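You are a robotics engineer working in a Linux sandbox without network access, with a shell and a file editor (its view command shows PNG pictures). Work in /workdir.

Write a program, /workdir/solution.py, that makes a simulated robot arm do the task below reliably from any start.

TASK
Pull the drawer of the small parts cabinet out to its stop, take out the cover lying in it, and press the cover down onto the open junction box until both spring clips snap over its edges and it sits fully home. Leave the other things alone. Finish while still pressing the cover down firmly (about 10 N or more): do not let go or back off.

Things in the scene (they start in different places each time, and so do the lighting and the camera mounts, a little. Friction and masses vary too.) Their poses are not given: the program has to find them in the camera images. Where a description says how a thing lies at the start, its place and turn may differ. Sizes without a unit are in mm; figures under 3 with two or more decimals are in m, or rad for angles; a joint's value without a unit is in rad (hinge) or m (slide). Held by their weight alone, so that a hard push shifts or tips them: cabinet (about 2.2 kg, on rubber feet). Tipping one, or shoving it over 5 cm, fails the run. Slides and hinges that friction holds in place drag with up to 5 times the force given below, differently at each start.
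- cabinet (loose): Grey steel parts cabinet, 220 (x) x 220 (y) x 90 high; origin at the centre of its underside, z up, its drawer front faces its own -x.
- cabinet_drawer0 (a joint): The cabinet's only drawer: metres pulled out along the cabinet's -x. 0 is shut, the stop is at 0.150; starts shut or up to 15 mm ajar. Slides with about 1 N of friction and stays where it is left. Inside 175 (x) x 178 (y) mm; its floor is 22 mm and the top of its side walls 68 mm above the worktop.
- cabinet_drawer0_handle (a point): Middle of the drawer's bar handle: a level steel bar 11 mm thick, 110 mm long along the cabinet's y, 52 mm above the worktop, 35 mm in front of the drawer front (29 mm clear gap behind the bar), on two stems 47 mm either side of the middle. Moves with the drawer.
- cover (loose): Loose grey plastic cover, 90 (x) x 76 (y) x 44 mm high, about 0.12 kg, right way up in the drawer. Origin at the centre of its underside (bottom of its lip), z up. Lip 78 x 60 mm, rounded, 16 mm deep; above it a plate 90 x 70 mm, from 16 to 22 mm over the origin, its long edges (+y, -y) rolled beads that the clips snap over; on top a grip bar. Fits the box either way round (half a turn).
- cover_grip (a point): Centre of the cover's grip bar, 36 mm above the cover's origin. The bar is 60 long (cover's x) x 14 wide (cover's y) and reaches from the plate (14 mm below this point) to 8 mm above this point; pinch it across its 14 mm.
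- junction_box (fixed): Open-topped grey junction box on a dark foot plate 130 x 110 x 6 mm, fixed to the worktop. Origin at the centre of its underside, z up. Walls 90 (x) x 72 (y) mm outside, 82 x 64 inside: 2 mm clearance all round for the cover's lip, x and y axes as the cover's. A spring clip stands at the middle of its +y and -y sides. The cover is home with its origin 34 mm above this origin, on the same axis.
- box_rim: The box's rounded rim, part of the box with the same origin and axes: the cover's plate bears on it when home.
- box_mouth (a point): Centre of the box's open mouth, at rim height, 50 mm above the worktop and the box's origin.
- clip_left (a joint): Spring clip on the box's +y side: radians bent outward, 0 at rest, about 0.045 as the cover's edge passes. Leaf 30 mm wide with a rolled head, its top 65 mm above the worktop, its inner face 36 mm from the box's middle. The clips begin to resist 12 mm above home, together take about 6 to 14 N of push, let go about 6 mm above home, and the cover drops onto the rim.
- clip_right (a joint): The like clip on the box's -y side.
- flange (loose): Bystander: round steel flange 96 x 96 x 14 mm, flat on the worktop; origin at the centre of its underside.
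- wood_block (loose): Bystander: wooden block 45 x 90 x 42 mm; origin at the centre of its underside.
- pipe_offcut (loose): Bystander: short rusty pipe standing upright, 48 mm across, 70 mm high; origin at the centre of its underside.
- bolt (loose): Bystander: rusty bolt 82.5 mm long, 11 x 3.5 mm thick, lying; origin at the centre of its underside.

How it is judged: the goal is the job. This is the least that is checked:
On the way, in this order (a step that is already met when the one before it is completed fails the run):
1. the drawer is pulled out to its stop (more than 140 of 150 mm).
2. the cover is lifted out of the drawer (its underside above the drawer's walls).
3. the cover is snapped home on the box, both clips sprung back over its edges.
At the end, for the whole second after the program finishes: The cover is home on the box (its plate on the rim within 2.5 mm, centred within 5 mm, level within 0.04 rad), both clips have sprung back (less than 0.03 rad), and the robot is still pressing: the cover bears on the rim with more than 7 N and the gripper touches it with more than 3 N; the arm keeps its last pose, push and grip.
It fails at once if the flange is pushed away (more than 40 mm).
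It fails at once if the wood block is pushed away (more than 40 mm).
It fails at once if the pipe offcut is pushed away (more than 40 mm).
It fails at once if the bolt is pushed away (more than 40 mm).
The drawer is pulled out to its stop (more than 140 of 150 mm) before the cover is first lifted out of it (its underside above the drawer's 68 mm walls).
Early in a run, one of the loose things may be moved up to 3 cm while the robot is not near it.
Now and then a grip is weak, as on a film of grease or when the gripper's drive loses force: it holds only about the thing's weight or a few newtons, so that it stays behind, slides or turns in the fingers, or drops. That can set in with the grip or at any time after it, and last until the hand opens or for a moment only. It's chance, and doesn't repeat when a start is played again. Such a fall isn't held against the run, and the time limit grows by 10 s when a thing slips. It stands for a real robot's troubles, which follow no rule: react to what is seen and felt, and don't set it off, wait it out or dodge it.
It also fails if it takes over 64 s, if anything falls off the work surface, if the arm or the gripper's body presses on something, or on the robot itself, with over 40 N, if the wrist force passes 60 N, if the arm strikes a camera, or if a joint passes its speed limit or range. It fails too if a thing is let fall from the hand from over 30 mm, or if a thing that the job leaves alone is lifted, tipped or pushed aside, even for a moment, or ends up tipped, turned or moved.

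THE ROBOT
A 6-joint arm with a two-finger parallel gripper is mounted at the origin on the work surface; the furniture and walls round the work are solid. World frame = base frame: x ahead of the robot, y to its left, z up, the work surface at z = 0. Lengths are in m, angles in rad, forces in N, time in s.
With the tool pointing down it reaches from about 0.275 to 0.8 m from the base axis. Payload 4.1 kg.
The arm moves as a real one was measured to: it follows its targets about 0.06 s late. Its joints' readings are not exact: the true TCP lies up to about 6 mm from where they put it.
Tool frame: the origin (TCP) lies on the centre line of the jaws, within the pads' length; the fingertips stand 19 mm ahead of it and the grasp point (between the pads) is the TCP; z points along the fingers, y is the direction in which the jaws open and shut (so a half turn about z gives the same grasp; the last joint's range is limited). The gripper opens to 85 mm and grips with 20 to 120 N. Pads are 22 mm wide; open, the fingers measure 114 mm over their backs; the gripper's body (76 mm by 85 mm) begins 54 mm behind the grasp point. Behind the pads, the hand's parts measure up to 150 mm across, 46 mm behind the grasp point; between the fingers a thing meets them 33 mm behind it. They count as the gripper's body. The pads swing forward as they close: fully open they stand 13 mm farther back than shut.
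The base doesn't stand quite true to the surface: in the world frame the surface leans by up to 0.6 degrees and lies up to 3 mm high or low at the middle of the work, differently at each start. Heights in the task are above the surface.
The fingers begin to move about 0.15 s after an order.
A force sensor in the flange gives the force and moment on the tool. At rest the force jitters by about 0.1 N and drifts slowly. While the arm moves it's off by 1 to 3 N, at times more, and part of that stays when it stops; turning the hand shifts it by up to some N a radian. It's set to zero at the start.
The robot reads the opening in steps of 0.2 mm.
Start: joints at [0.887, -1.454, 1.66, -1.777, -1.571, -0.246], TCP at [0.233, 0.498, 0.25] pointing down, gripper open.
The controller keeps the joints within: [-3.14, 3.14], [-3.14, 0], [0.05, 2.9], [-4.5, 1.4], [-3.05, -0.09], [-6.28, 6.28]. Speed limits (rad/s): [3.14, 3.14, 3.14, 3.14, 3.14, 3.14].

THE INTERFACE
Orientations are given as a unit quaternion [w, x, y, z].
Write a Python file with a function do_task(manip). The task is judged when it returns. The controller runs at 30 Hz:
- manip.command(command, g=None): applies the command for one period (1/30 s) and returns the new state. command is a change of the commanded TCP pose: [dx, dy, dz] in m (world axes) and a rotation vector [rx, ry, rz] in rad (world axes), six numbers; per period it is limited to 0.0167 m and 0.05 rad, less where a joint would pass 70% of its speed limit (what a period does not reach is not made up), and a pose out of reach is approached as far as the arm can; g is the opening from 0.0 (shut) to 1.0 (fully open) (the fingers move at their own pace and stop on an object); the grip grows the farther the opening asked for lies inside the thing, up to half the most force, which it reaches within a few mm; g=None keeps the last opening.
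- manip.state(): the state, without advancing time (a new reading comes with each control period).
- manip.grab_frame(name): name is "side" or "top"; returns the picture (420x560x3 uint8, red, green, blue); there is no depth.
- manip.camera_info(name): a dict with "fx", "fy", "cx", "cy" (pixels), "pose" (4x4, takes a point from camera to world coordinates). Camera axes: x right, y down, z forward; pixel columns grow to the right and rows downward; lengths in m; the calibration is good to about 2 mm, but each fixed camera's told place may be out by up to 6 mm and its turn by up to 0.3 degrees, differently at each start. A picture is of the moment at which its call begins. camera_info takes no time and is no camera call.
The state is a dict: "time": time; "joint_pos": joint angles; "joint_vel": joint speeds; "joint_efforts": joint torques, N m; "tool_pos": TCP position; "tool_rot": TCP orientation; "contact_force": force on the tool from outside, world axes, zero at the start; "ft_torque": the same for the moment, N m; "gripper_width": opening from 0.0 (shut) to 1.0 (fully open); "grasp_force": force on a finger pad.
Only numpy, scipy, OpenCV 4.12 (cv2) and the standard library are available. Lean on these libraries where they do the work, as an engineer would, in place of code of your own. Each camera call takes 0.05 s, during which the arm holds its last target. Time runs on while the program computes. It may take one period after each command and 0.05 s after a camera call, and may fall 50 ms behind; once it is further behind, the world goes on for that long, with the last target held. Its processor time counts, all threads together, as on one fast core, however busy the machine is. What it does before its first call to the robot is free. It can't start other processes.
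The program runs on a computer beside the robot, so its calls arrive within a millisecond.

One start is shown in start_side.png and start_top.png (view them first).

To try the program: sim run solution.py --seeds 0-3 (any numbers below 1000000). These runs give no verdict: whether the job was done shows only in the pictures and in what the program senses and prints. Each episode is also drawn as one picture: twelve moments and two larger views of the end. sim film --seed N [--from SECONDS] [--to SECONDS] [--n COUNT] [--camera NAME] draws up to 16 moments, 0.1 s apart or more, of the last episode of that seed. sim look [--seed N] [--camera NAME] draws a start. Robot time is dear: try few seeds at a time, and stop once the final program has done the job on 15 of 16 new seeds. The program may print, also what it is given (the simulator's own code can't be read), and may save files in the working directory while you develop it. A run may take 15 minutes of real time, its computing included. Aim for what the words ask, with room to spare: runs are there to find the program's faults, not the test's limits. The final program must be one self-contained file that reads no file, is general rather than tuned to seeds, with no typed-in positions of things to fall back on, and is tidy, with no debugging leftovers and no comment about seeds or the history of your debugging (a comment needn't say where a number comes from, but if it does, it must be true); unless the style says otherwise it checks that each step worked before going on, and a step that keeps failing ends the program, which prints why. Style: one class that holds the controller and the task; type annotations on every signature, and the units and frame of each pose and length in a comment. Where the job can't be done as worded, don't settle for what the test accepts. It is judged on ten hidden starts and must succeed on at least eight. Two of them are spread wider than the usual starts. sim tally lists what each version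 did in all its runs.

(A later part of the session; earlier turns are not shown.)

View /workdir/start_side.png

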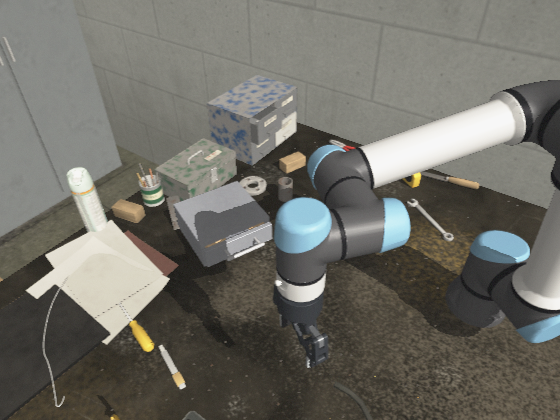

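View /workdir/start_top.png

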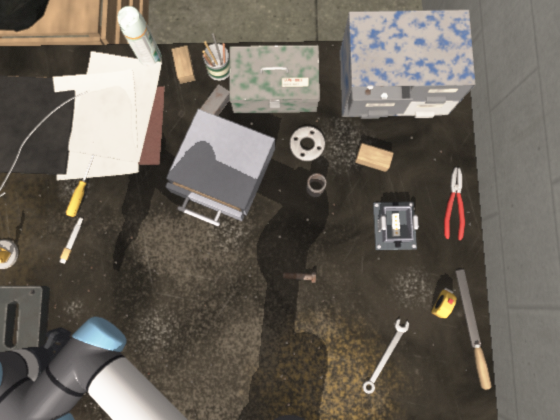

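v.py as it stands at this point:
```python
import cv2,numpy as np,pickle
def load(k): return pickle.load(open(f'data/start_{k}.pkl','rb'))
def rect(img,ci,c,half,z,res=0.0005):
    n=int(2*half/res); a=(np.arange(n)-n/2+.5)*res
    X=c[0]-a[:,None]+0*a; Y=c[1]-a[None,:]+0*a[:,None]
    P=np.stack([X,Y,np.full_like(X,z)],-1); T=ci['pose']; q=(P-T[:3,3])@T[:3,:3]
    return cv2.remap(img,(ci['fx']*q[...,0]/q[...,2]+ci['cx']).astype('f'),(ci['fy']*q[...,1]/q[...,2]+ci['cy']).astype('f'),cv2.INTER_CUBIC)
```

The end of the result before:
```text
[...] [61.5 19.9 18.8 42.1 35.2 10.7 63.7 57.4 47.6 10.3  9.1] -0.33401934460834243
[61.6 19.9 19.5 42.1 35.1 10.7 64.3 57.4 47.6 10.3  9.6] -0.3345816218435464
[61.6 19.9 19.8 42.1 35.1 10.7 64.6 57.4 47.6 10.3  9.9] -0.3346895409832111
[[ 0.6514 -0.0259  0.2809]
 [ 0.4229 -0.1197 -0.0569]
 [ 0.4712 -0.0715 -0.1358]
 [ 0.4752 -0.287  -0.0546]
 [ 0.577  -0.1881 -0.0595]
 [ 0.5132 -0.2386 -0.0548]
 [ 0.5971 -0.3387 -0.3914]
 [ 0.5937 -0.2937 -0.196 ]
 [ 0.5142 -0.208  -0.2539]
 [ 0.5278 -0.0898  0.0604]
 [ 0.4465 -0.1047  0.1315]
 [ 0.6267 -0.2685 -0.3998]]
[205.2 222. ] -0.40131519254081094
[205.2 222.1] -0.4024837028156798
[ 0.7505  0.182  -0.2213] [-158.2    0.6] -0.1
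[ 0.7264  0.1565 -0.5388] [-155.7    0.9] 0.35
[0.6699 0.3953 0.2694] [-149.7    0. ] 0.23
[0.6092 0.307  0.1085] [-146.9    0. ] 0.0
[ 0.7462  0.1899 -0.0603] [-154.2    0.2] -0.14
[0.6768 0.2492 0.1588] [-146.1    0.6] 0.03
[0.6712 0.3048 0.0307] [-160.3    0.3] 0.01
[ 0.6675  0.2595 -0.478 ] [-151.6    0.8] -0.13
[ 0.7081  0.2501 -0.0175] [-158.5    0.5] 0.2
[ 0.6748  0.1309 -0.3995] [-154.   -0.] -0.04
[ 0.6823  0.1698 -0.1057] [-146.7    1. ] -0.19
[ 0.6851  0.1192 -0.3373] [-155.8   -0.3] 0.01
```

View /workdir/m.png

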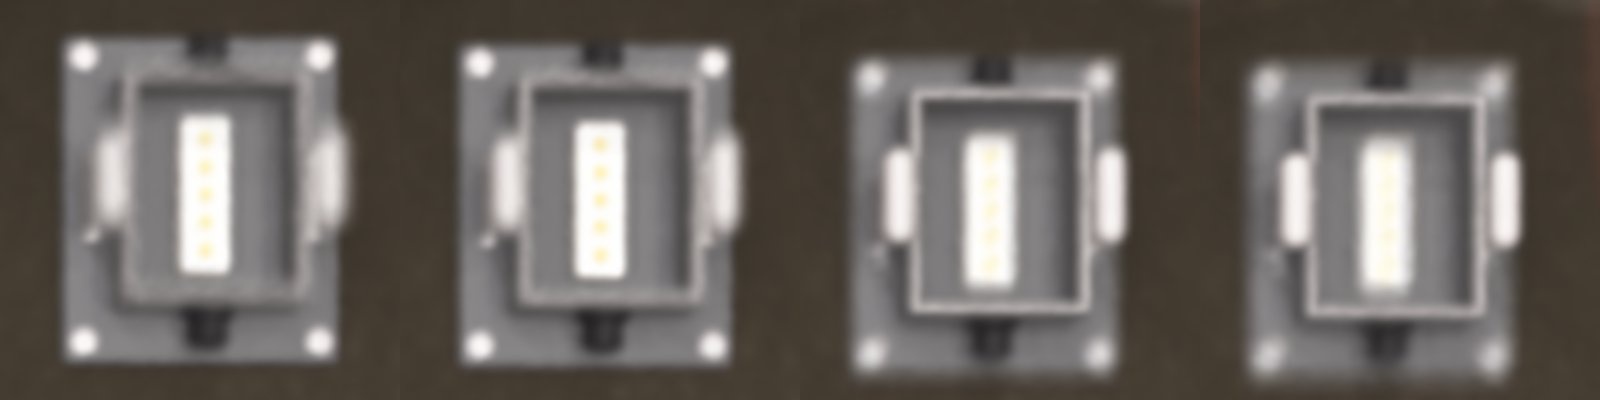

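```bash
cd /workdir; cat > rec.py <<'E'

# ---- development recorder ----
import pickle as _pk, os as _os, traceback as _tb
_real=do_task
class _Rec:
    def __init__(s,m): s.m=m; s.log=[]; s.frames=[]; s.cmd=np.zeros(3); s.g=1
    def command(s,c,g=None):
        st=s.m.command(c,g); s.cmd=s.cmd+np.asarray(c)[:3]; s.g=s.g if g is None else g
        s.log.append(np.r_[st['time'],st['tool_pos'],s.cmd+s.p0,st['contact_force'],st['ft_torque'],st['gripper_width'],st['grasp_force'],s.g,st['tool_rot'],st['joint_pos']]); return st
    def state(s):
        st=s.m.state()
        if not hasattr(s,'p0'): s.p0=st['tool_pos'].copy()
        return st
    def camera_info(s,n): return s.m.camera_info(n)
    def grab_frame(s,n):
        f=s.m.grab_frame(n); s.frames.append((s.m.state()['time'],n,f,s.m.state()['tool_pos'])); return f
def do_task(manip):
    r=_Rec(manip); r.state()
    try: _real(r)
    except Exception: print(_tb.format_exc())
    info={n:manip.camera_info(n) for n in('top','side')}
    k="%04d%04d"%tuple(int(abs(v)*1e6)%10000 for v in info['top']['pose'][:2,3])
    _pk.dump(dict(log=np.array(r.log),frames=r.frames,info=info),open(f'/workdir/runs/{k}.pkl','wb')); print('saved',k)
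E
mkdir -p runs; sed '/from v import/d' vis.py > e1.py; cat >> e1.py <<'E'
from scipy.spatial.transform import Rotation as Rot
BOX=np.vstack([rectangle(0,0,130,110,6,1),rectangle(0,0,61,20,20,1)]+[rectangle(0,s*42,35,11,64,1) for s in(-1,1)]+[rectangle(s*57.4,t*47.6,10,10,10,1) for s in(-1,1) for t in(-1,1)]+[rectangle(0,0,90,72,50,1,.5),rectangle(0,0,82,64,50,-1,.5)])
HAN=np.vstack([edge((5.5,-55),(5.5,55),52,1),edge((-5.5,55),(-5.5,-55),52,1)]+[e for y in(-47,47) for e in (edge((8,y-4),(30,y-4),52,1),edge((30,y+4),(8,y+4),52,1))])
CAB=rectangle(7.5,0,205,222,90,0,step=.016)
def do_task(m):
    s=m.state();q=s['tool_rot'];P=s['tool_pos'].copy();Y=[2*np.arctan2(q[2],q[1])]
    def step(p,y=None,g=None):
        y=Y[0] if y is None else y
        st=m.command(np.r_[p-P,0,0,y-Y[0]],g);P[:]=p;Y[0]=y;return st
    def move(p,y=None,g=None,v=.3):
        p=np.array(p);p0=P.copy();y0=Y[0];y=y0 if y is None else y
        n=int(30*max(1.6*np.linalg.norm(p-p0)/v,1.6*abs(y-y0)/1.3,.4))
        for i in range(1,n+1):
            u=.5-.5*np.cos(np.pi*i/n);step(p0+u*(p-p0),y0+u*(y-y0),g)
    def wait(t,g=None):
        for i in range(int(t*30)): st=step(P.copy(),None,g)
        return st
    def touch(d,L,v,thr=4):
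        f0=wait(.3)['contact_force']
        for i in range(int(L/v*30)):
            st=step(P+d*v/30)
            if -(st['contact_force']-f0)@d>thr: break
        st=wait(.3);print('touch',round(st['time'],2),st['tool_pos'].round(4),(P-st['tool_pos']).round(4),(st['contact_force']-f0).round(1));return st['tool_pos']
    im=m.grab_frame('top');ci=m.camera_info('top');F=prep(im)
    b=refine(F,ci,BOX,search(im,ci,BOX,(.25,.85),(-.5,.5),np.radians(np.arange(-90,90,4)))[0,1:])[0]
    c=refine(F,ci,CAB,search(im,ci,CAB,(.25,.9),(-.5,.5),np.radians(np.arange(-44,44,2)))[0,1:])[0]
    h=refine(F,ci,HAN,search(im,ci,HAN,(.25,.85),(-.5,.5),[c[2]])[0,1:])[0]
    print(b,c,h,m.state()['time'])
    ex=np.array([np.cos(b[2]),np.sin(b[2]),0]);ey=np.array([-ex[1],ex[0],0]);ez=np.array([0,0,1.])
    move([b[0],b[1],.14],b[2],0.,v=.4);B=np.array([b[0],b[1],.059]);move(B,v=.15);m.grab_frame('side');m.grab_frame('top')
    r=[]
    for d,pre in((ex,.012),(-ex,.012),(ey,0),(-ey,0)):
        move(B+d*pre);r.append(touch(d,.04,.012)@d-B@d)
    print(np.array(r)*1e3)
    B=B+ex*(r[0]-r[1])/2+ey*(r[2]-r[3])/2;off=(B[:2]-b[:2]);print('off',off)
    move(B);move(B+ez*.025);move(B+ez*.025+ex*.043);touch(-ez,.03,.01);move(P+ez*.08)
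    cx=np.array([np.cos(c[2]),np.sin(c[2]),0]);H=np.r_[h[:2]+off,.06]
    move(H+ez*.07,c[2]+np.pi/2,.36);touch(-ez,.07,.04);m.grab_frame('side');wait(.8,0.);
    move(P-cx*.12,v=.12);touch(-cx,.05,.015,7);move(P+cx*.001);wait(.6,.3);move(P+ez*.1)
    m.grab_frame('side');m.grab_frame('top');move([.25,.2,.18]);wait(.2);m.grab_frame('side');m.grab_frame('top')
E
cat e1.py rec.py > dev.py; time sim run dev.py --seeds 0-0
```

```text
seed 0: ran (32.38 s, 0.52 s of it while the program computed)
  peaks (forces smoothed over 0.04 s; joint_speed as a share of its limit): {'wrist_N': 15.2, 'joint_speed': 0.26}
  printed:
    [ 0.65143526 -0.02584369  0.28095016] [ 0.75044141  0.1820362  -0.22171701] [ 0.59627431  0.21730327 -0.22351501] 0.5667
    touch 6.6 [ 0.6784 -0.0181  0.059 ] [ 0.0007  0.0002 -0.    ] [-12.5  -1.7   7.1]
    touch 9.37 [ 0.6203 -0.0348  0.0591] [-0.0007 -0.0003 -0.0001] [11.7  1.2 -6.6]
    touch 12.47 [ 0.6447 -0.0025  0.0592] [-0.0002  0.0008 -0.0002] [ 3.  -6.3 -2.1]
    touch 14.67 [ 0.6553 -0.0389  0.059 ] [ 0.0002 -0.0008  0.    ] [-3.3  5.9  2.4]
    [28.0727504  32.43780526 24.32744847 13.63317428]
    off [-0.00357955  0.00453234]
    touch 17.7 [ 0.6893 -0.0094  0.0723] [-0.0001 -0.     -0.0006] [-3.9 -0.2  7.8]
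    touch 21.77 [0.593  0.2219 0.0613] [-0.0003 -0.0001 -0.0006] [-3.2 -0.5  6.5]
    touch 28.15 [0.4274 0.259  0.0608] [-0.0006  0.0002 -0.0002] [ 4.8  2.6 -4. ]
    saved 25171429
seed 0 drawn, picture: /workdir/pics/film_13_0.png
1 run

real	0m41.729s
user	0m0.027s
sys	0m0.004s
```

View /workdir/pics/film_13_0.png

```bash
cd /workdir; cat > pl.py <<'E'
import sys,pickle,numpy as np,cv2
def plot(k,t0=0,t1=99,out='p.png'):
    L=pickle.load(open(f'runs/{k}.pkl','rb'))['log'];L=L[(L[:,0]>=t0)&(L[:,0]<=t1)];t=L[:,0]
    rows=[('xy-mean mm',(L[:,1:3]-L[:,1:3].mean(0))*1e3),('z mm, cmd',L[:,[3,6]]*1e3),('F',L[:,7:10]),('T',L[:,10:13]),('w mm,gf',np.c_[L[:,13]*85,L[:,14]])]
    W,H=1500,220;im=np.full((H*len(rows),W,3),255,'uint8')
    for r,(n,v) in enumerate(rows):
        lo,hi=v.min(),v.max()+1e-6;X=lambda t_:(60+(t_-t[0])/(t[-1]-t[0])*(W-70));Y=lambda a:r*H+H-15-(a-lo)/(hi-lo)*(H-30)
        for a in np.linspace(lo,hi,6): cv2.line(im,(60,int(Y(a))),(W,int(Y(a))),(225,)*3);cv2.putText(im,'%.2f'%a,(0,int(Y(a))),0,.4,(0,0,0))
        for a in np.arange(np.ceil(t[0]),t[-1],1 if t[-1]-t[0]<30 else 2): cv2.line(im,(int(X(a)),r*H),(int(X(a)),r*H+H),(225,)*3);cv2.putText(im,'%d'%a,(int(X(a)),r*H+H-2),0,.4,(0,0,0))
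        for j in range(v.shape[1]): cv2.polylines(im,[np.c_[X(t),Y(v[:,j])].astype('int32')],False,[(0,0,220),(0,150,0),(220,0,0)][j],1,cv2.LINE_AA)
        cv2.putText(im,n,(70,r*H+14),0,.5,(0,0,0))
    cv2.imwrite(out,im)
if __name__=='__main__': plot(sys.argv[1],*map(float,sys.argv[2:]))
E
python3 pl.py 25171429; python3 -c "
import pickle,cv2,numpy as np
d=pickle.load(open('runs/25171429.pkl','rb'));F=d['frames']
z=lambda f,x,y:cv2.resize(f[2][y:y+130,x:x+130,::-1],None,fx=6,fy=6,interpolation=cv2.INTER_CUBIC)
cv2.imwrite('m.png',np.vstack([np.hstack([z(F[-1],150,160),z(F[-2],190,200)]),np.hstack([z(F[3],180,160),z(F[1],210,120)])]))
np.set_printoptions(suppress=True,linewidth=200,precision=2)
L=d['log']
for a,b in((5.9,6.9),(17.1,17.9),(21.2,22.8),(27.3,28.3)): print(np.c_[L[:,0],L[:,1:7]*1e3,L[:,7:15]][(L[:,0]>a)&(L[:,0]<b)])
"
```

View /workdir/p.png

View /workdir/m.png

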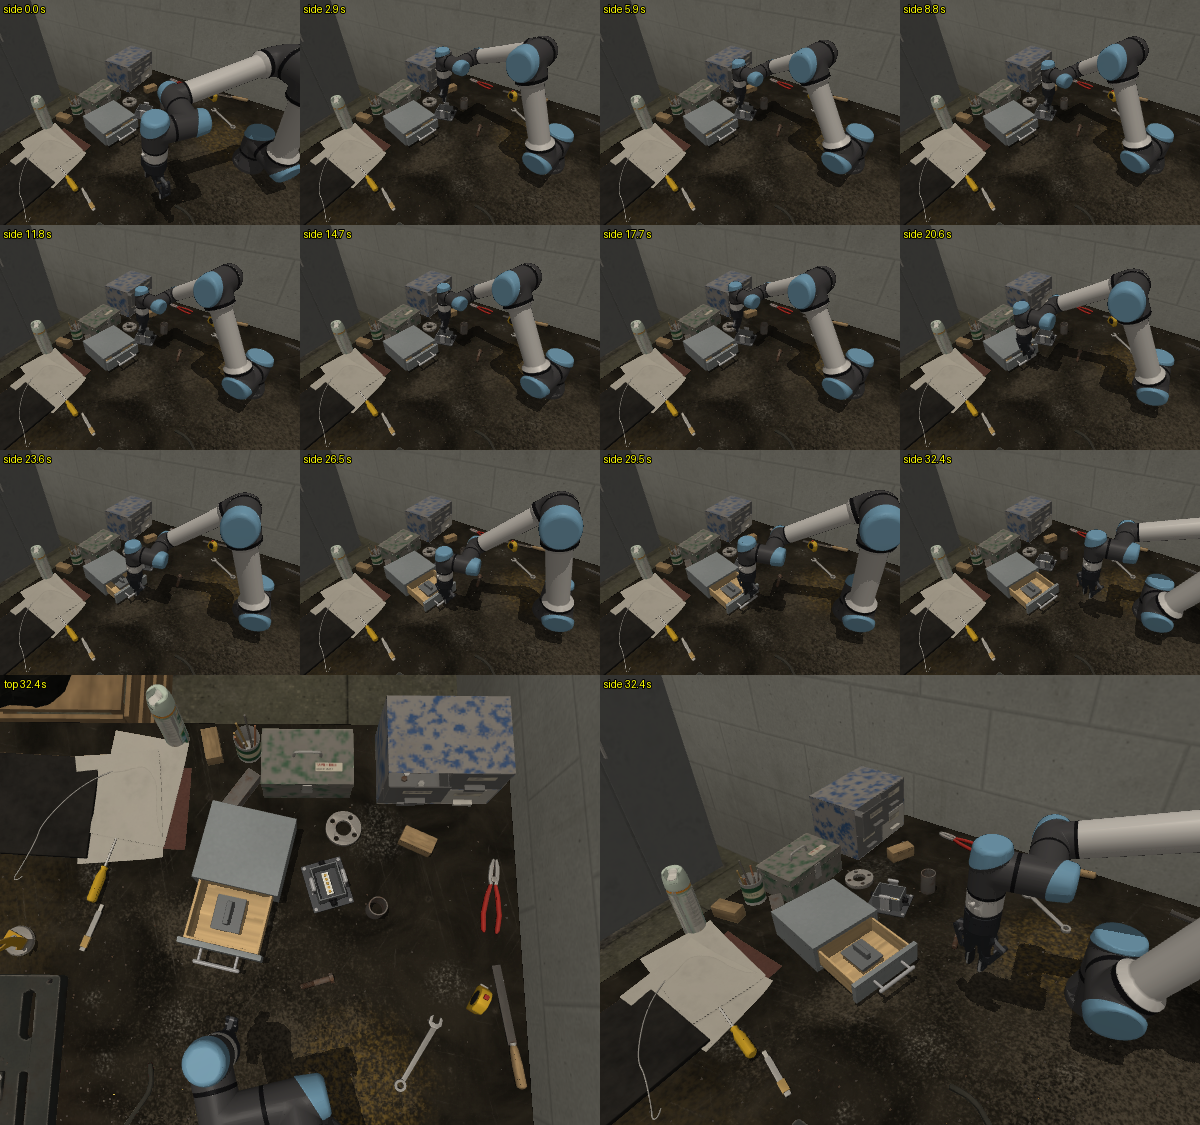

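```text
[[  5.93 674.31 -19.19  58.99 674.88 -19.08  59.     4.48  -2.89  -0.12  -0.11  -0.13  -0.03   0.     0.  ]
 [  5.97 674.7  -19.1   59.01 675.26 -18.97  59.     4.38  -3.35   0.25  -0.12  -0.14  -0.03   0.     0.  ]
 [  6.   675.09 -19.    59.01 675.65 -18.86  59.     4.58  -2.86   0.1   -0.12  -0.16  -0.02   0.     0.  ]
 [  6.03 675.48 -18.86  59.   676.03 -18.75  59.     4.24  -2.91  -0.13  -0.11  -0.15  -0.04   0.     0.  ]
 [  6.07 675.87 -18.78  59.   676.42 -18.63  59.     4.17  -2.74   0.06  -0.09  -0.16  -0.06   0.     0.  ]
 [  6.1  676.24 -18.65  59.   676.8  -18.52  59.     4.21  -2.53  -0.17  -0.12  -0.15  -0.03   0.     0.  ]
 [  6.13 676.64 -18.58  59.02 677.18 -18.41  59.     3.89  -3.02  -0.32  -0.1   -0.15  -0.03   0.     0.  ]
 [  6.17 677.02 -18.45  59.01 677.57 -18.3   59.     3.89  -2.93  -0.02  -0.1   -0.14  -0.05   0.     0.  ]
 [  6.2  677.42 -18.34  59.04 677.95 -18.19  59.     4.27  -2.99  -0.07  -0.11  -0.15  -0.03   0.     0.  ]
 [  6.23 677.79 -18.21  59.   678.34 -18.08  59.     4.01  -3.28  -0.12  -0.09  -0.14  -0.02   0.     0.  ]
 [  6.27 678.14 -18.11  58.99 678.72 -17.97  59.     0.47  -4.06   0.83  -0.29   0.82  -0.02   0.     1.87]
 [  6.3  678.28 -18.08  58.94 679.11 -17.86  59.    -5.83  -4.43   5.74  -0.41   2.42   0.     0.     4.91]
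 [  6.33 678.38 -18.08  58.93 679.11 -17.86  59.    -9.65  -4.74   8.19  -0.5    3.47   0.02   0.     6.96]
 [  6.37 678.39 -18.06  58.95 679.11 -17.86  59.    -9.86  -4.7    7.89  -0.49   3.49   0.03   0.     7.  ]
 [  6.4  678.42 -18.06  58.97 679.11 -17.86  59.    -9.14  -4.77   7.31  -0.51   3.32   0.02   0.     6.65]
 [  6.43 678.42 -18.07  59.   679.11 -17.86  59.    -8.88  -4.67   7.1   -0.5    3.27   0.01   0.     6.51]
 [  6.47 678.4  -18.1   58.98 679.11 -17.86  59.    -8.79  -4.57   7.05  -0.5    3.23   0.03   0.     6.44]
 [  6.5  678.39 -18.1   58.96 679.11 -17.86  59.    -8.49  -4.4    6.88  -0.49   3.21   0.03   0.     6.4 ]
 [  6.53 678.39 -18.07  58.96 679.11 -17.86  59.    -8.53  -4.64   6.94  -0.5    3.19   0.02   0.     6.38]
 [  6.57 678.41 -18.07  58.98 679.11 -17.86  59.    -8.55  -4.72   6.63  -0.49   3.2    0.04   0.     6.38]
 [  6.6  678.41 -18.07  59.01 679.11 -17.86  59.    -8.49  -4.63   6.84  -0.49   3.19   0.01   0.     6.38]
 [  6.63 678.35 -18.14  59.   678.44 -18.05  59.    -6.57  -4.13   6.    -0.43   2.67   0.03   0.     5.47]
 [  6.67 678.   -18.25  58.97 676.48 -18.62  59.     3.77  -3.16   0.32  -0.15   0.16  -0.03   0.     0.8 ]
 [  6.7  676.99 -18.55  59.07 673.37 -19.52  59.     6.66  -2.38   0.24  -0.02  -0.35  -0.04   0.     0.  ]
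 [  6.73 674.56 -19.19  59.02 669.31 -20.69  59.     5.63  -2.95   0.05  -0.06  -0.33  -0.05   0.     0.  ]
 [  6.77 671.   -20.2   58.99 664.58 -22.05  59.     5.35  -3.06  -0.55  -0.06  -0.28  -0.04   0.     0.  ]
 [  6.8  666.61 -21.47  58.94 659.51 -23.51  59.     4.75  -2.95  -0.37  -0.06  -0.23  -0.04   0.     0.  ]
 [  6.83 661.74 -22.83  58.92 654.43 -24.98  59.     5.1   -3.28   0.1   -0.09  -0.18  -0.06   0.     0.  ]
 [  6.87 656.68 -24.29  58.9  649.71 -26.34  59.     4.35  -2.74   0.81  -0.11  -0.1   -0.03   0.     0.  ]]
[[ 17.13 689.18  -9.36  74.83 689.17  -9.39  74.33   4.33  -2.94   0.61  -0.1   -0.15  -0.04   0.     0.  ]
 [ 17.17 689.18  -9.39  74.5  689.17  -9.39  74.     4.25  -3.02   0.44  -0.09  -0.13  -0.05   0.     0.  ]
 [ 17.2  689.16  -9.36  74.14 689.17  -9.39  73.67   4.43  -3.23   0.11  -0.1   -0.11  -0.04   0.     0.  ]
 [ 17.23 689.17  -9.39  73.82 689.17  -9.39  73.33   4.3   -3.33   0.32  -0.11  -0.15  -0.04   0.     0.  ]
 [ 17.27 689.18  -9.38  73.49 689.17  -9.39  73.     4.31  -3.11   0.04  -0.11  -0.16  -0.04   0.     0.  ]
 [ 17.3  689.17  -9.37  73.15 689.17  -9.39  72.67   4.06  -3.16   0.03  -0.11  -0.15  -0.05   0.     0.  ]
 [ 17.33 689.16  -9.36  72.83 689.17  -9.39  72.33   4.32  -3.11  -0.12  -0.1   -0.14  -0.04   0.     0.  ]
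 [ 17.37 689.18  -9.37  72.49 689.17  -9.39  72.     3.97  -3.16   2.1   -0.11  -0.08  -0.03   0.     1.32]
 [ 17.4  689.23  -9.38  72.31 689.17  -9.39  71.67   1.21  -2.92   6.92  -0.     0.62  -0.05  -0.     3.36]
 [ 17.43 689.28  -9.39  72.26 689.17  -9.39  71.67  -0.04  -2.82   9.25   0.06   1.06  -0.03  -0.     4.74]
 [ 17.47 689.28  -9.38  72.26 689.17  -9.39  71.67  -0.23  -3.02   8.99   0.04   1.1   -0.04  -0.     4.46]
 [ 17.5  689.28  -9.42  72.28 689.17  -9.39  71.67  -0.2   -2.97   8.29   0.03   1.06  -0.06  -0.     4.12]
 [ 17.53 689.26  -9.38  72.26 689.17  -9.39  71.67   0.11  -2.92   7.69   0.01   1.01  -0.04  -0.     3.97]
 [ 17.57 689.28  -9.39  72.3  689.17  -9.39  71.67   0.09  -2.87   7.51   0.03   0.98  -0.05  -0.     3.91]
 [ 17.6  689.28  -9.38  72.3  689.17  -9.39  71.67   0.12  -3.14   7.62   0.02   0.98  -0.06  -0.     3.88]
 [ 17.63 689.27  -9.41  72.28 689.17  -9.39  71.67   0.18  -2.88   7.63   0.02   0.98  -0.04  -0.     3.87]
 [ 17.67 689.26  -9.37  72.28 689.17  -9.39  71.67   0.11  -3.11   7.85   0.02   0.96  -0.05  -0.     3.87]
 [ 17.7  689.25  -9.37  72.26 689.17  -9.39  71.67   0.23  -2.92   7.67   0.02   1.    -0.05  -0.     3.87]
 [ 17.73 689.21  -9.39  72.37 689.17  -9.39  73.03   1.2   -2.95   5.18  -0.02   0.67  -0.04  -0.     3.  ]
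 [ 17.77 689.08  -9.36  73.1  689.17  -9.39  77.03   3.97  -3.24  -2.62  -0.13  -0.16  -0.02   0.     0.  ]
 [ 17.8  688.78  -9.31  75.44 689.17  -9.39  83.38   4.44  -3.01  -2.75  -0.1   -0.13  -0.04   0.     0.  ]
 [ 17.83 688.6   -9.29  80.21 689.17  -9.39  91.67   4.47  -2.55  -3.04  -0.09  -0.16  -0.04   0.     0.  ]
 [ 17.87 688.61  -9.32  87.38 689.17  -9.39 101.31   4.71  -2.36  -2.7   -0.12  -0.13  -0.01   0.     0.  ]]
[[ 21.23 592.68 221.84  71.9  592.69 221.84  70.    -0.86   0.06   0.3    0.02   0.06  -0.01   0.36   0.  ]
 [ 21.27 592.69 221.84  70.56 592.69 221.84  68.67  -1.17   0.42   0.34  -0.     0.04   0.01   0.36   0.  ]
 [ 21.3  592.69 221.88  69.24 592.69 221.84  67.33  -1.88   1.02  -0.15   0.01   0.07  -0.01   0.36   0.  ]
 [ 21.33 592.68 221.87  67.88 592.69 221.84  66.    -1.15   0.4    0.27   0.02   0.07   0.01   0.36   0.  ]
 [ 21.37 592.68 221.84  66.57 592.69 221.84  64.67  -1.65   0.33   0.55   0.01   0.06   0.     0.36   0.  ]
 [ 21.4  592.69 221.85  65.23 592.69 221.84  63.33  -1.28   0.76   0.14   0.03   0.06  -0.     0.36   0.  ]
 [ 21.43 592.7  221.87  63.91 592.69 221.84  62.    -1.53   0.57  -0.     0.     0.06   0.02   0.36   0.  ]
 [ 21.47 592.69 221.87  62.56 592.69 221.84  60.67  -1.73   0.04  -0.14  -0.     0.05   0.01   0.36   0.  ]
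 [ 21.5  592.71 221.84  61.39 592.69 221.84  60.67  -1.3    0.39   4.94  -0.05  -0.26  -0.     0.36   3.05]
 [ 21.53 592.89 221.87  61.07 592.69 221.84  60.67  -5.     0.11  10.26  -0.18   0.51  -0.03   0.36   5.28]
 [ 21.57 592.96 221.86  61.13 592.69 221.84  60.67  -5.04  -0.18   8.66  -0.21   0.67  -0.04   0.36   4.73]
 [ 21.6  592.98 221.87  61.24 592.69 221.84  60.67  -4.69  -0.56   7.91  -0.23   0.61  -0.03   0.36   4.24]
 [ 21.63 592.95 221.89  61.24 592.69 221.84  60.67  -4.64  -0.52   7.15  -0.22   0.57  -0.04   0.36   3.97]
 [ 21.67 592.93 221.88  61.24 592.69 221.84  60.67  -4.45  -0.35   6.95  -0.19   0.57  -0.03   0.36   3.85]
 [ 21.7  592.93 221.88  61.25 592.69 221.84  60.67  -4.6   -0.47   6.8   -0.21   0.55  -0.03   0.36   3.79]
 [ 21.73 592.95 221.89  61.24 592.69 221.84  60.67  -4.45  -0.33   6.72  -0.21   0.53  -0.04   0.36   3.77]
 [ 21.77 592.95 221.89  61.28 592.69 221.84  60.67  -4.28  -0.2    6.9   -0.19   0.52  -0.07   0.36   3.76]
 [ 21.85 592.95 221.86  61.25 592.69 221.84  60.67  -4.34  -0.38   6.92  -0.2    0.54  -0.02   0.36   3.76]
 [ 21.88 592.95 221.86  61.26 592.69 221.84  60.67  -4.5   -0.36   7.12  -0.19   0.52  -0.03   0.36   3.76]
 [ 21.92 592.93 221.89  61.27 592.69 221.84  60.67  -4.52  -0.35   7.02  -0.2    0.55  -0.03   0.36   3.76]
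 [ 21.95 592.94 221.87  61.26 592.69 221.84  60.67  -4.56  -0.45   6.8   -0.21   0.52  -0.05   0.36   3.76]
 [ 21.98 593.01 221.87  61.29 592.69 221.84  60.67   0.     0.24   4.28  -0.05  -0.37   0.     0.34   1.32]
 [ 22.02 592.93 221.86  61.12 592.69 221.84  60.67  -1.35   0.36  -0.39   0.02   0.05   0.01   0.29   0.  ]
 [ 22.05 592.78 221.85  60.88 592.69 221.84  60.67  -1.62   0.31  -0.04   0.01   0.07   0.01   0.23   0.  ]
 [ 22.08 592.63 221.88  60.76 592.69 221.84  60.67 -11.06   1.62   3.53   0.44   2.3    0.04   0.18   3.62]
 [ 22.12 592.47 221.98  60.7  592.69 221.84  60.67   1.82  -1.37   4.04  -0.26  -0.58   0.21   0.12  19.26]
 [ 22.15 592.63 221.98  60.85 592.69 221.84  60.67  -5.06   0.44   3.65   0.04   0.98   0.24   0.1   58.48]
 [ 22.18 592.58 221.95  60.82 592.69 221.84  60.67  -4.45   0.46   3.54   0.05   0.86   0.23   0.1   58.46]
 [ 22.22 592.59 221.98  60.84 592.69 221.84  60.67  -4.32   0.28   3.66   0.04   0.87   0.23   0.1   58.46]
 [ 22.25 592.6  221.96  60.84 592.69 221.84  60.67  -4.47   0.23   3.45   0.05   0.87   0.23   0.1   58.47]
 [ 22.28 592.61 221.97  60.85 592.69 221.84  60.67  -4.26   0.32   3.53   0.06   0.88   0.25   0.1   58.47]
 [ 22.32 592.59 221.98  60.82 592.69 221.84  60.67  -4.44   0.42   3.69   0.03   0.87   0.26   0.1   58.47]
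 [ 22.35 592.59 221.95  60.83 592.69 221.84  60.67  -4.39   0.59   3.53   0.04   0.87   0.23   0.1   58.47]
 [ 22.38 592.6  221.96  60.85 592.69 221.84  60.67  -4.34   0.23   3.6    0.05   0.89   0.24   0.1   58.47]
 [ 22.42 592.58 221.95  60.82 592.69 221.84  60.67  -4.38   0.3    3.66   0.04   0.86   0.25   0.1   58.47]
 [ 22.45 592.61 221.97  60.84 592.69 221.84  60.67  -4.36   0.34   3.65   0.05   0.87   0.23   0.1   58.47]
 [ 22.48 592.62 221.94  60.86 592.69 221.84  60.67  -4.35   0.17   3.67   0.05   0.89   0.22   0.1   58.47]
 [ 22.52 592.61 221.95  60.85 592.69 221.84  60.67  -4.47   0.53   3.67   0.04   0.87   0.23   0.1   58.47]
 [ 22.55 592.6  221.97  60.83 592.69 221.84  60.67  -4.46   0.29   3.35   0.05   0.87   0.23   0.1   58.47]
 [ 22.58 592.6  221.98  60.84 592.69 221.84  60.67  -4.3    0.43   3.53   0.03   0.86   0.23   0.1   58.47]
 [ 22.62 592.59 221.97  60.83 592.69 221.84  60.67  -4.33   0.36   3.62   0.05   0.87   0.23   0.1   58.47]
 [ 22.65 592.6  221.95  60.85 592.57 221.86  60.67  -4.05   0.22   3.51   0.03   0.8    0.25   0.1   58.46]
 [ 22.68 592.55 221.99  60.87 592.19 221.95  60.67  -1.86   0.25   2.23   0.03   0.26   0.25   0.1   58.44]
 [ 22.72 592.45 221.99  60.92 591.57 222.09  60.67   2.99   0.    -0.52  -0.02  -1.01   0.24   0.1   58.4 ]
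 [ 22.75 592.12 222.05  60.91 590.7  222.29  60.67   3.63   0.57  -1.1    0.07  -1.12   0.24   0.1   58.4 ]
 [ 22.78 591.35 222.21  60.85 589.59 222.54  60.67   3.41   0.26  -1.16   0.07  -1.1    0.25   0.1   58.43]]
[[ 27.32 435.98 257.07  60.82 434.66 257.46  60.67   7.28  -1.2   -4.62  -0.39  -2.04   0.14   0.1   58.31]
 [ 27.35 435.51 257.16  60.84 434.17 257.57  60.67   7.16  -1.4   -4.62  -0.4   -2.06   0.12   0.1   58.31]
 [ 27.38 435.02 257.29  60.85 433.68 257.68  60.67   7.06  -1.41  -4.48  -0.37  -2.04   0.13   0.1   58.31]
 [ 27.42 434.53 257.39  60.84 433.2  257.79  60.67   7.08  -1.35  -4.03  -0.37  -2.04   0.13   0.1   58.31]
 [ 27.45 434.05 257.5   60.84 432.71 257.9   60.67   7.12  -1.42  -3.96  -0.38  -2.05   0.12   0.1   58.31]
 [ 27.48 433.57 257.62  60.85 432.22 258.01  60.67   6.86  -1.24  -3.86  -0.4   -2.04   0.13   0.1   58.31]
 [ 27.52 433.08 257.73  60.85 431.73 258.12  60.67   7.25  -0.97  -3.89  -0.4   -2.02   0.11   0.1   58.31]
 [ 27.55 432.58 257.84  60.86 431.25 258.23  60.67   6.93  -1.17  -4.26  -0.39  -2.02   0.12   0.1   58.31]
 [ 27.58 432.11 257.93  60.85 430.76 258.34  60.67   7.    -1.19  -3.99  -0.39  -2.03   0.12   0.1   58.31]
 [ 27.62 431.6  258.07  60.85 430.27 258.45  60.67   6.83  -1.07  -4.05  -0.39  -2.03   0.1    0.1   58.31]
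 [ 27.65 431.11 258.16  60.83 429.78 258.56  60.67   6.78  -1.44  -4.21  -0.39  -2.03   0.12   0.1   58.31]
 [ 27.68 430.64 258.27  60.87 429.29 258.67  60.67   6.78  -1.47  -4.73  -0.38  -2.03   0.11   0.1   58.31]
 [ 27.72 430.13 258.38  60.84 428.81 258.78  60.67   6.93  -1.26  -4.51  -0.38  -2.03   0.11   0.1   58.31]
 [ 27.75 429.65 258.49  60.84 428.32 258.89  60.67   6.77  -1.6   -4.12  -0.4   -2.03   0.11   0.1   58.31]
 [ 27.78 429.17 258.58  60.85 427.83 259.    60.67   6.73  -1.19  -4.05  -0.41  -2.02   0.09   0.1   58.31]
 [ 27.82 428.67 258.71  60.84 427.34 259.11  60.67   6.94  -1.43  -4.17  -0.41  -2.04   0.12   0.1   58.31]
 [ 27.85 428.21 258.83  60.85 426.86 259.22  60.67   6.39  -1.42  -4.11  -0.39  -2.02   0.11   0.1   58.31]
 [ 27.88 427.74 258.94  60.85 426.86 259.22  60.67   5.95  -1.12  -4.2   -0.36  -1.85   0.13   0.1   58.33]
 [ 27.92 427.5  258.99  60.85 426.86 259.22  60.67   6.33  -1.31  -3.87  -0.37  -1.91   0.11   0.1   58.34]
 [ 27.95 427.45 259.    60.86 426.86 259.22  60.67   6.7   -1.42  -4.    -0.38  -1.98   0.14   0.1   58.32]
 [ 27.98 427.46 259.    60.84 426.86 259.22  60.67   6.29  -1.3   -4.17  -0.38  -1.95   0.14   0.1   58.32]
 [ 28.02 427.46 259.    60.84 426.86 259.22  60.67   6.23  -1.06  -4.11  -0.38  -1.93   0.15   0.1   58.33]
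 [ 28.05 427.48 259.    60.84 426.86 259.22  60.67   6.13  -1.23  -3.82  -0.37  -1.92   0.15   0.1   58.34]
 [ 28.08 427.45 259.    60.84 426.86 259.22  60.67   6.47  -1.18  -3.98  -0.36  -1.9    0.15   0.1   58.34]
 [ 28.12 427.45 259.01  60.83 426.86 259.22  60.67   6.01  -1.18  -3.82  -0.38  -1.9    0.14   0.1   58.35]
 [ 28.15 427.43 259.    60.82 426.86 259.22  60.67   6.31  -1.29  -4.15  -0.37  -1.92   0.12   0.1   58.35]
 [ 28.18 427.45 259.    60.84 426.87 259.22  60.67   6.15  -1.21  -3.82  -0.39  -1.89   0.13   0.1   58.35]
 [ 28.22 427.47 258.99  60.84 426.92 259.2   60.67   5.77  -1.03  -3.7   -0.36  -1.84   0.13   0.1   58.36]
 [ 28.25 427.49 258.97  60.83 427.   259.19  60.67   5.42  -1.25  -3.61  -0.36  -1.69   0.14   0.1   58.4 ]
 [ 28.28 427.52 258.97  60.82 427.1  259.16  60.67   4.37  -1.12  -2.81  -0.36  -1.48   0.15   0.1   58.45]]
```

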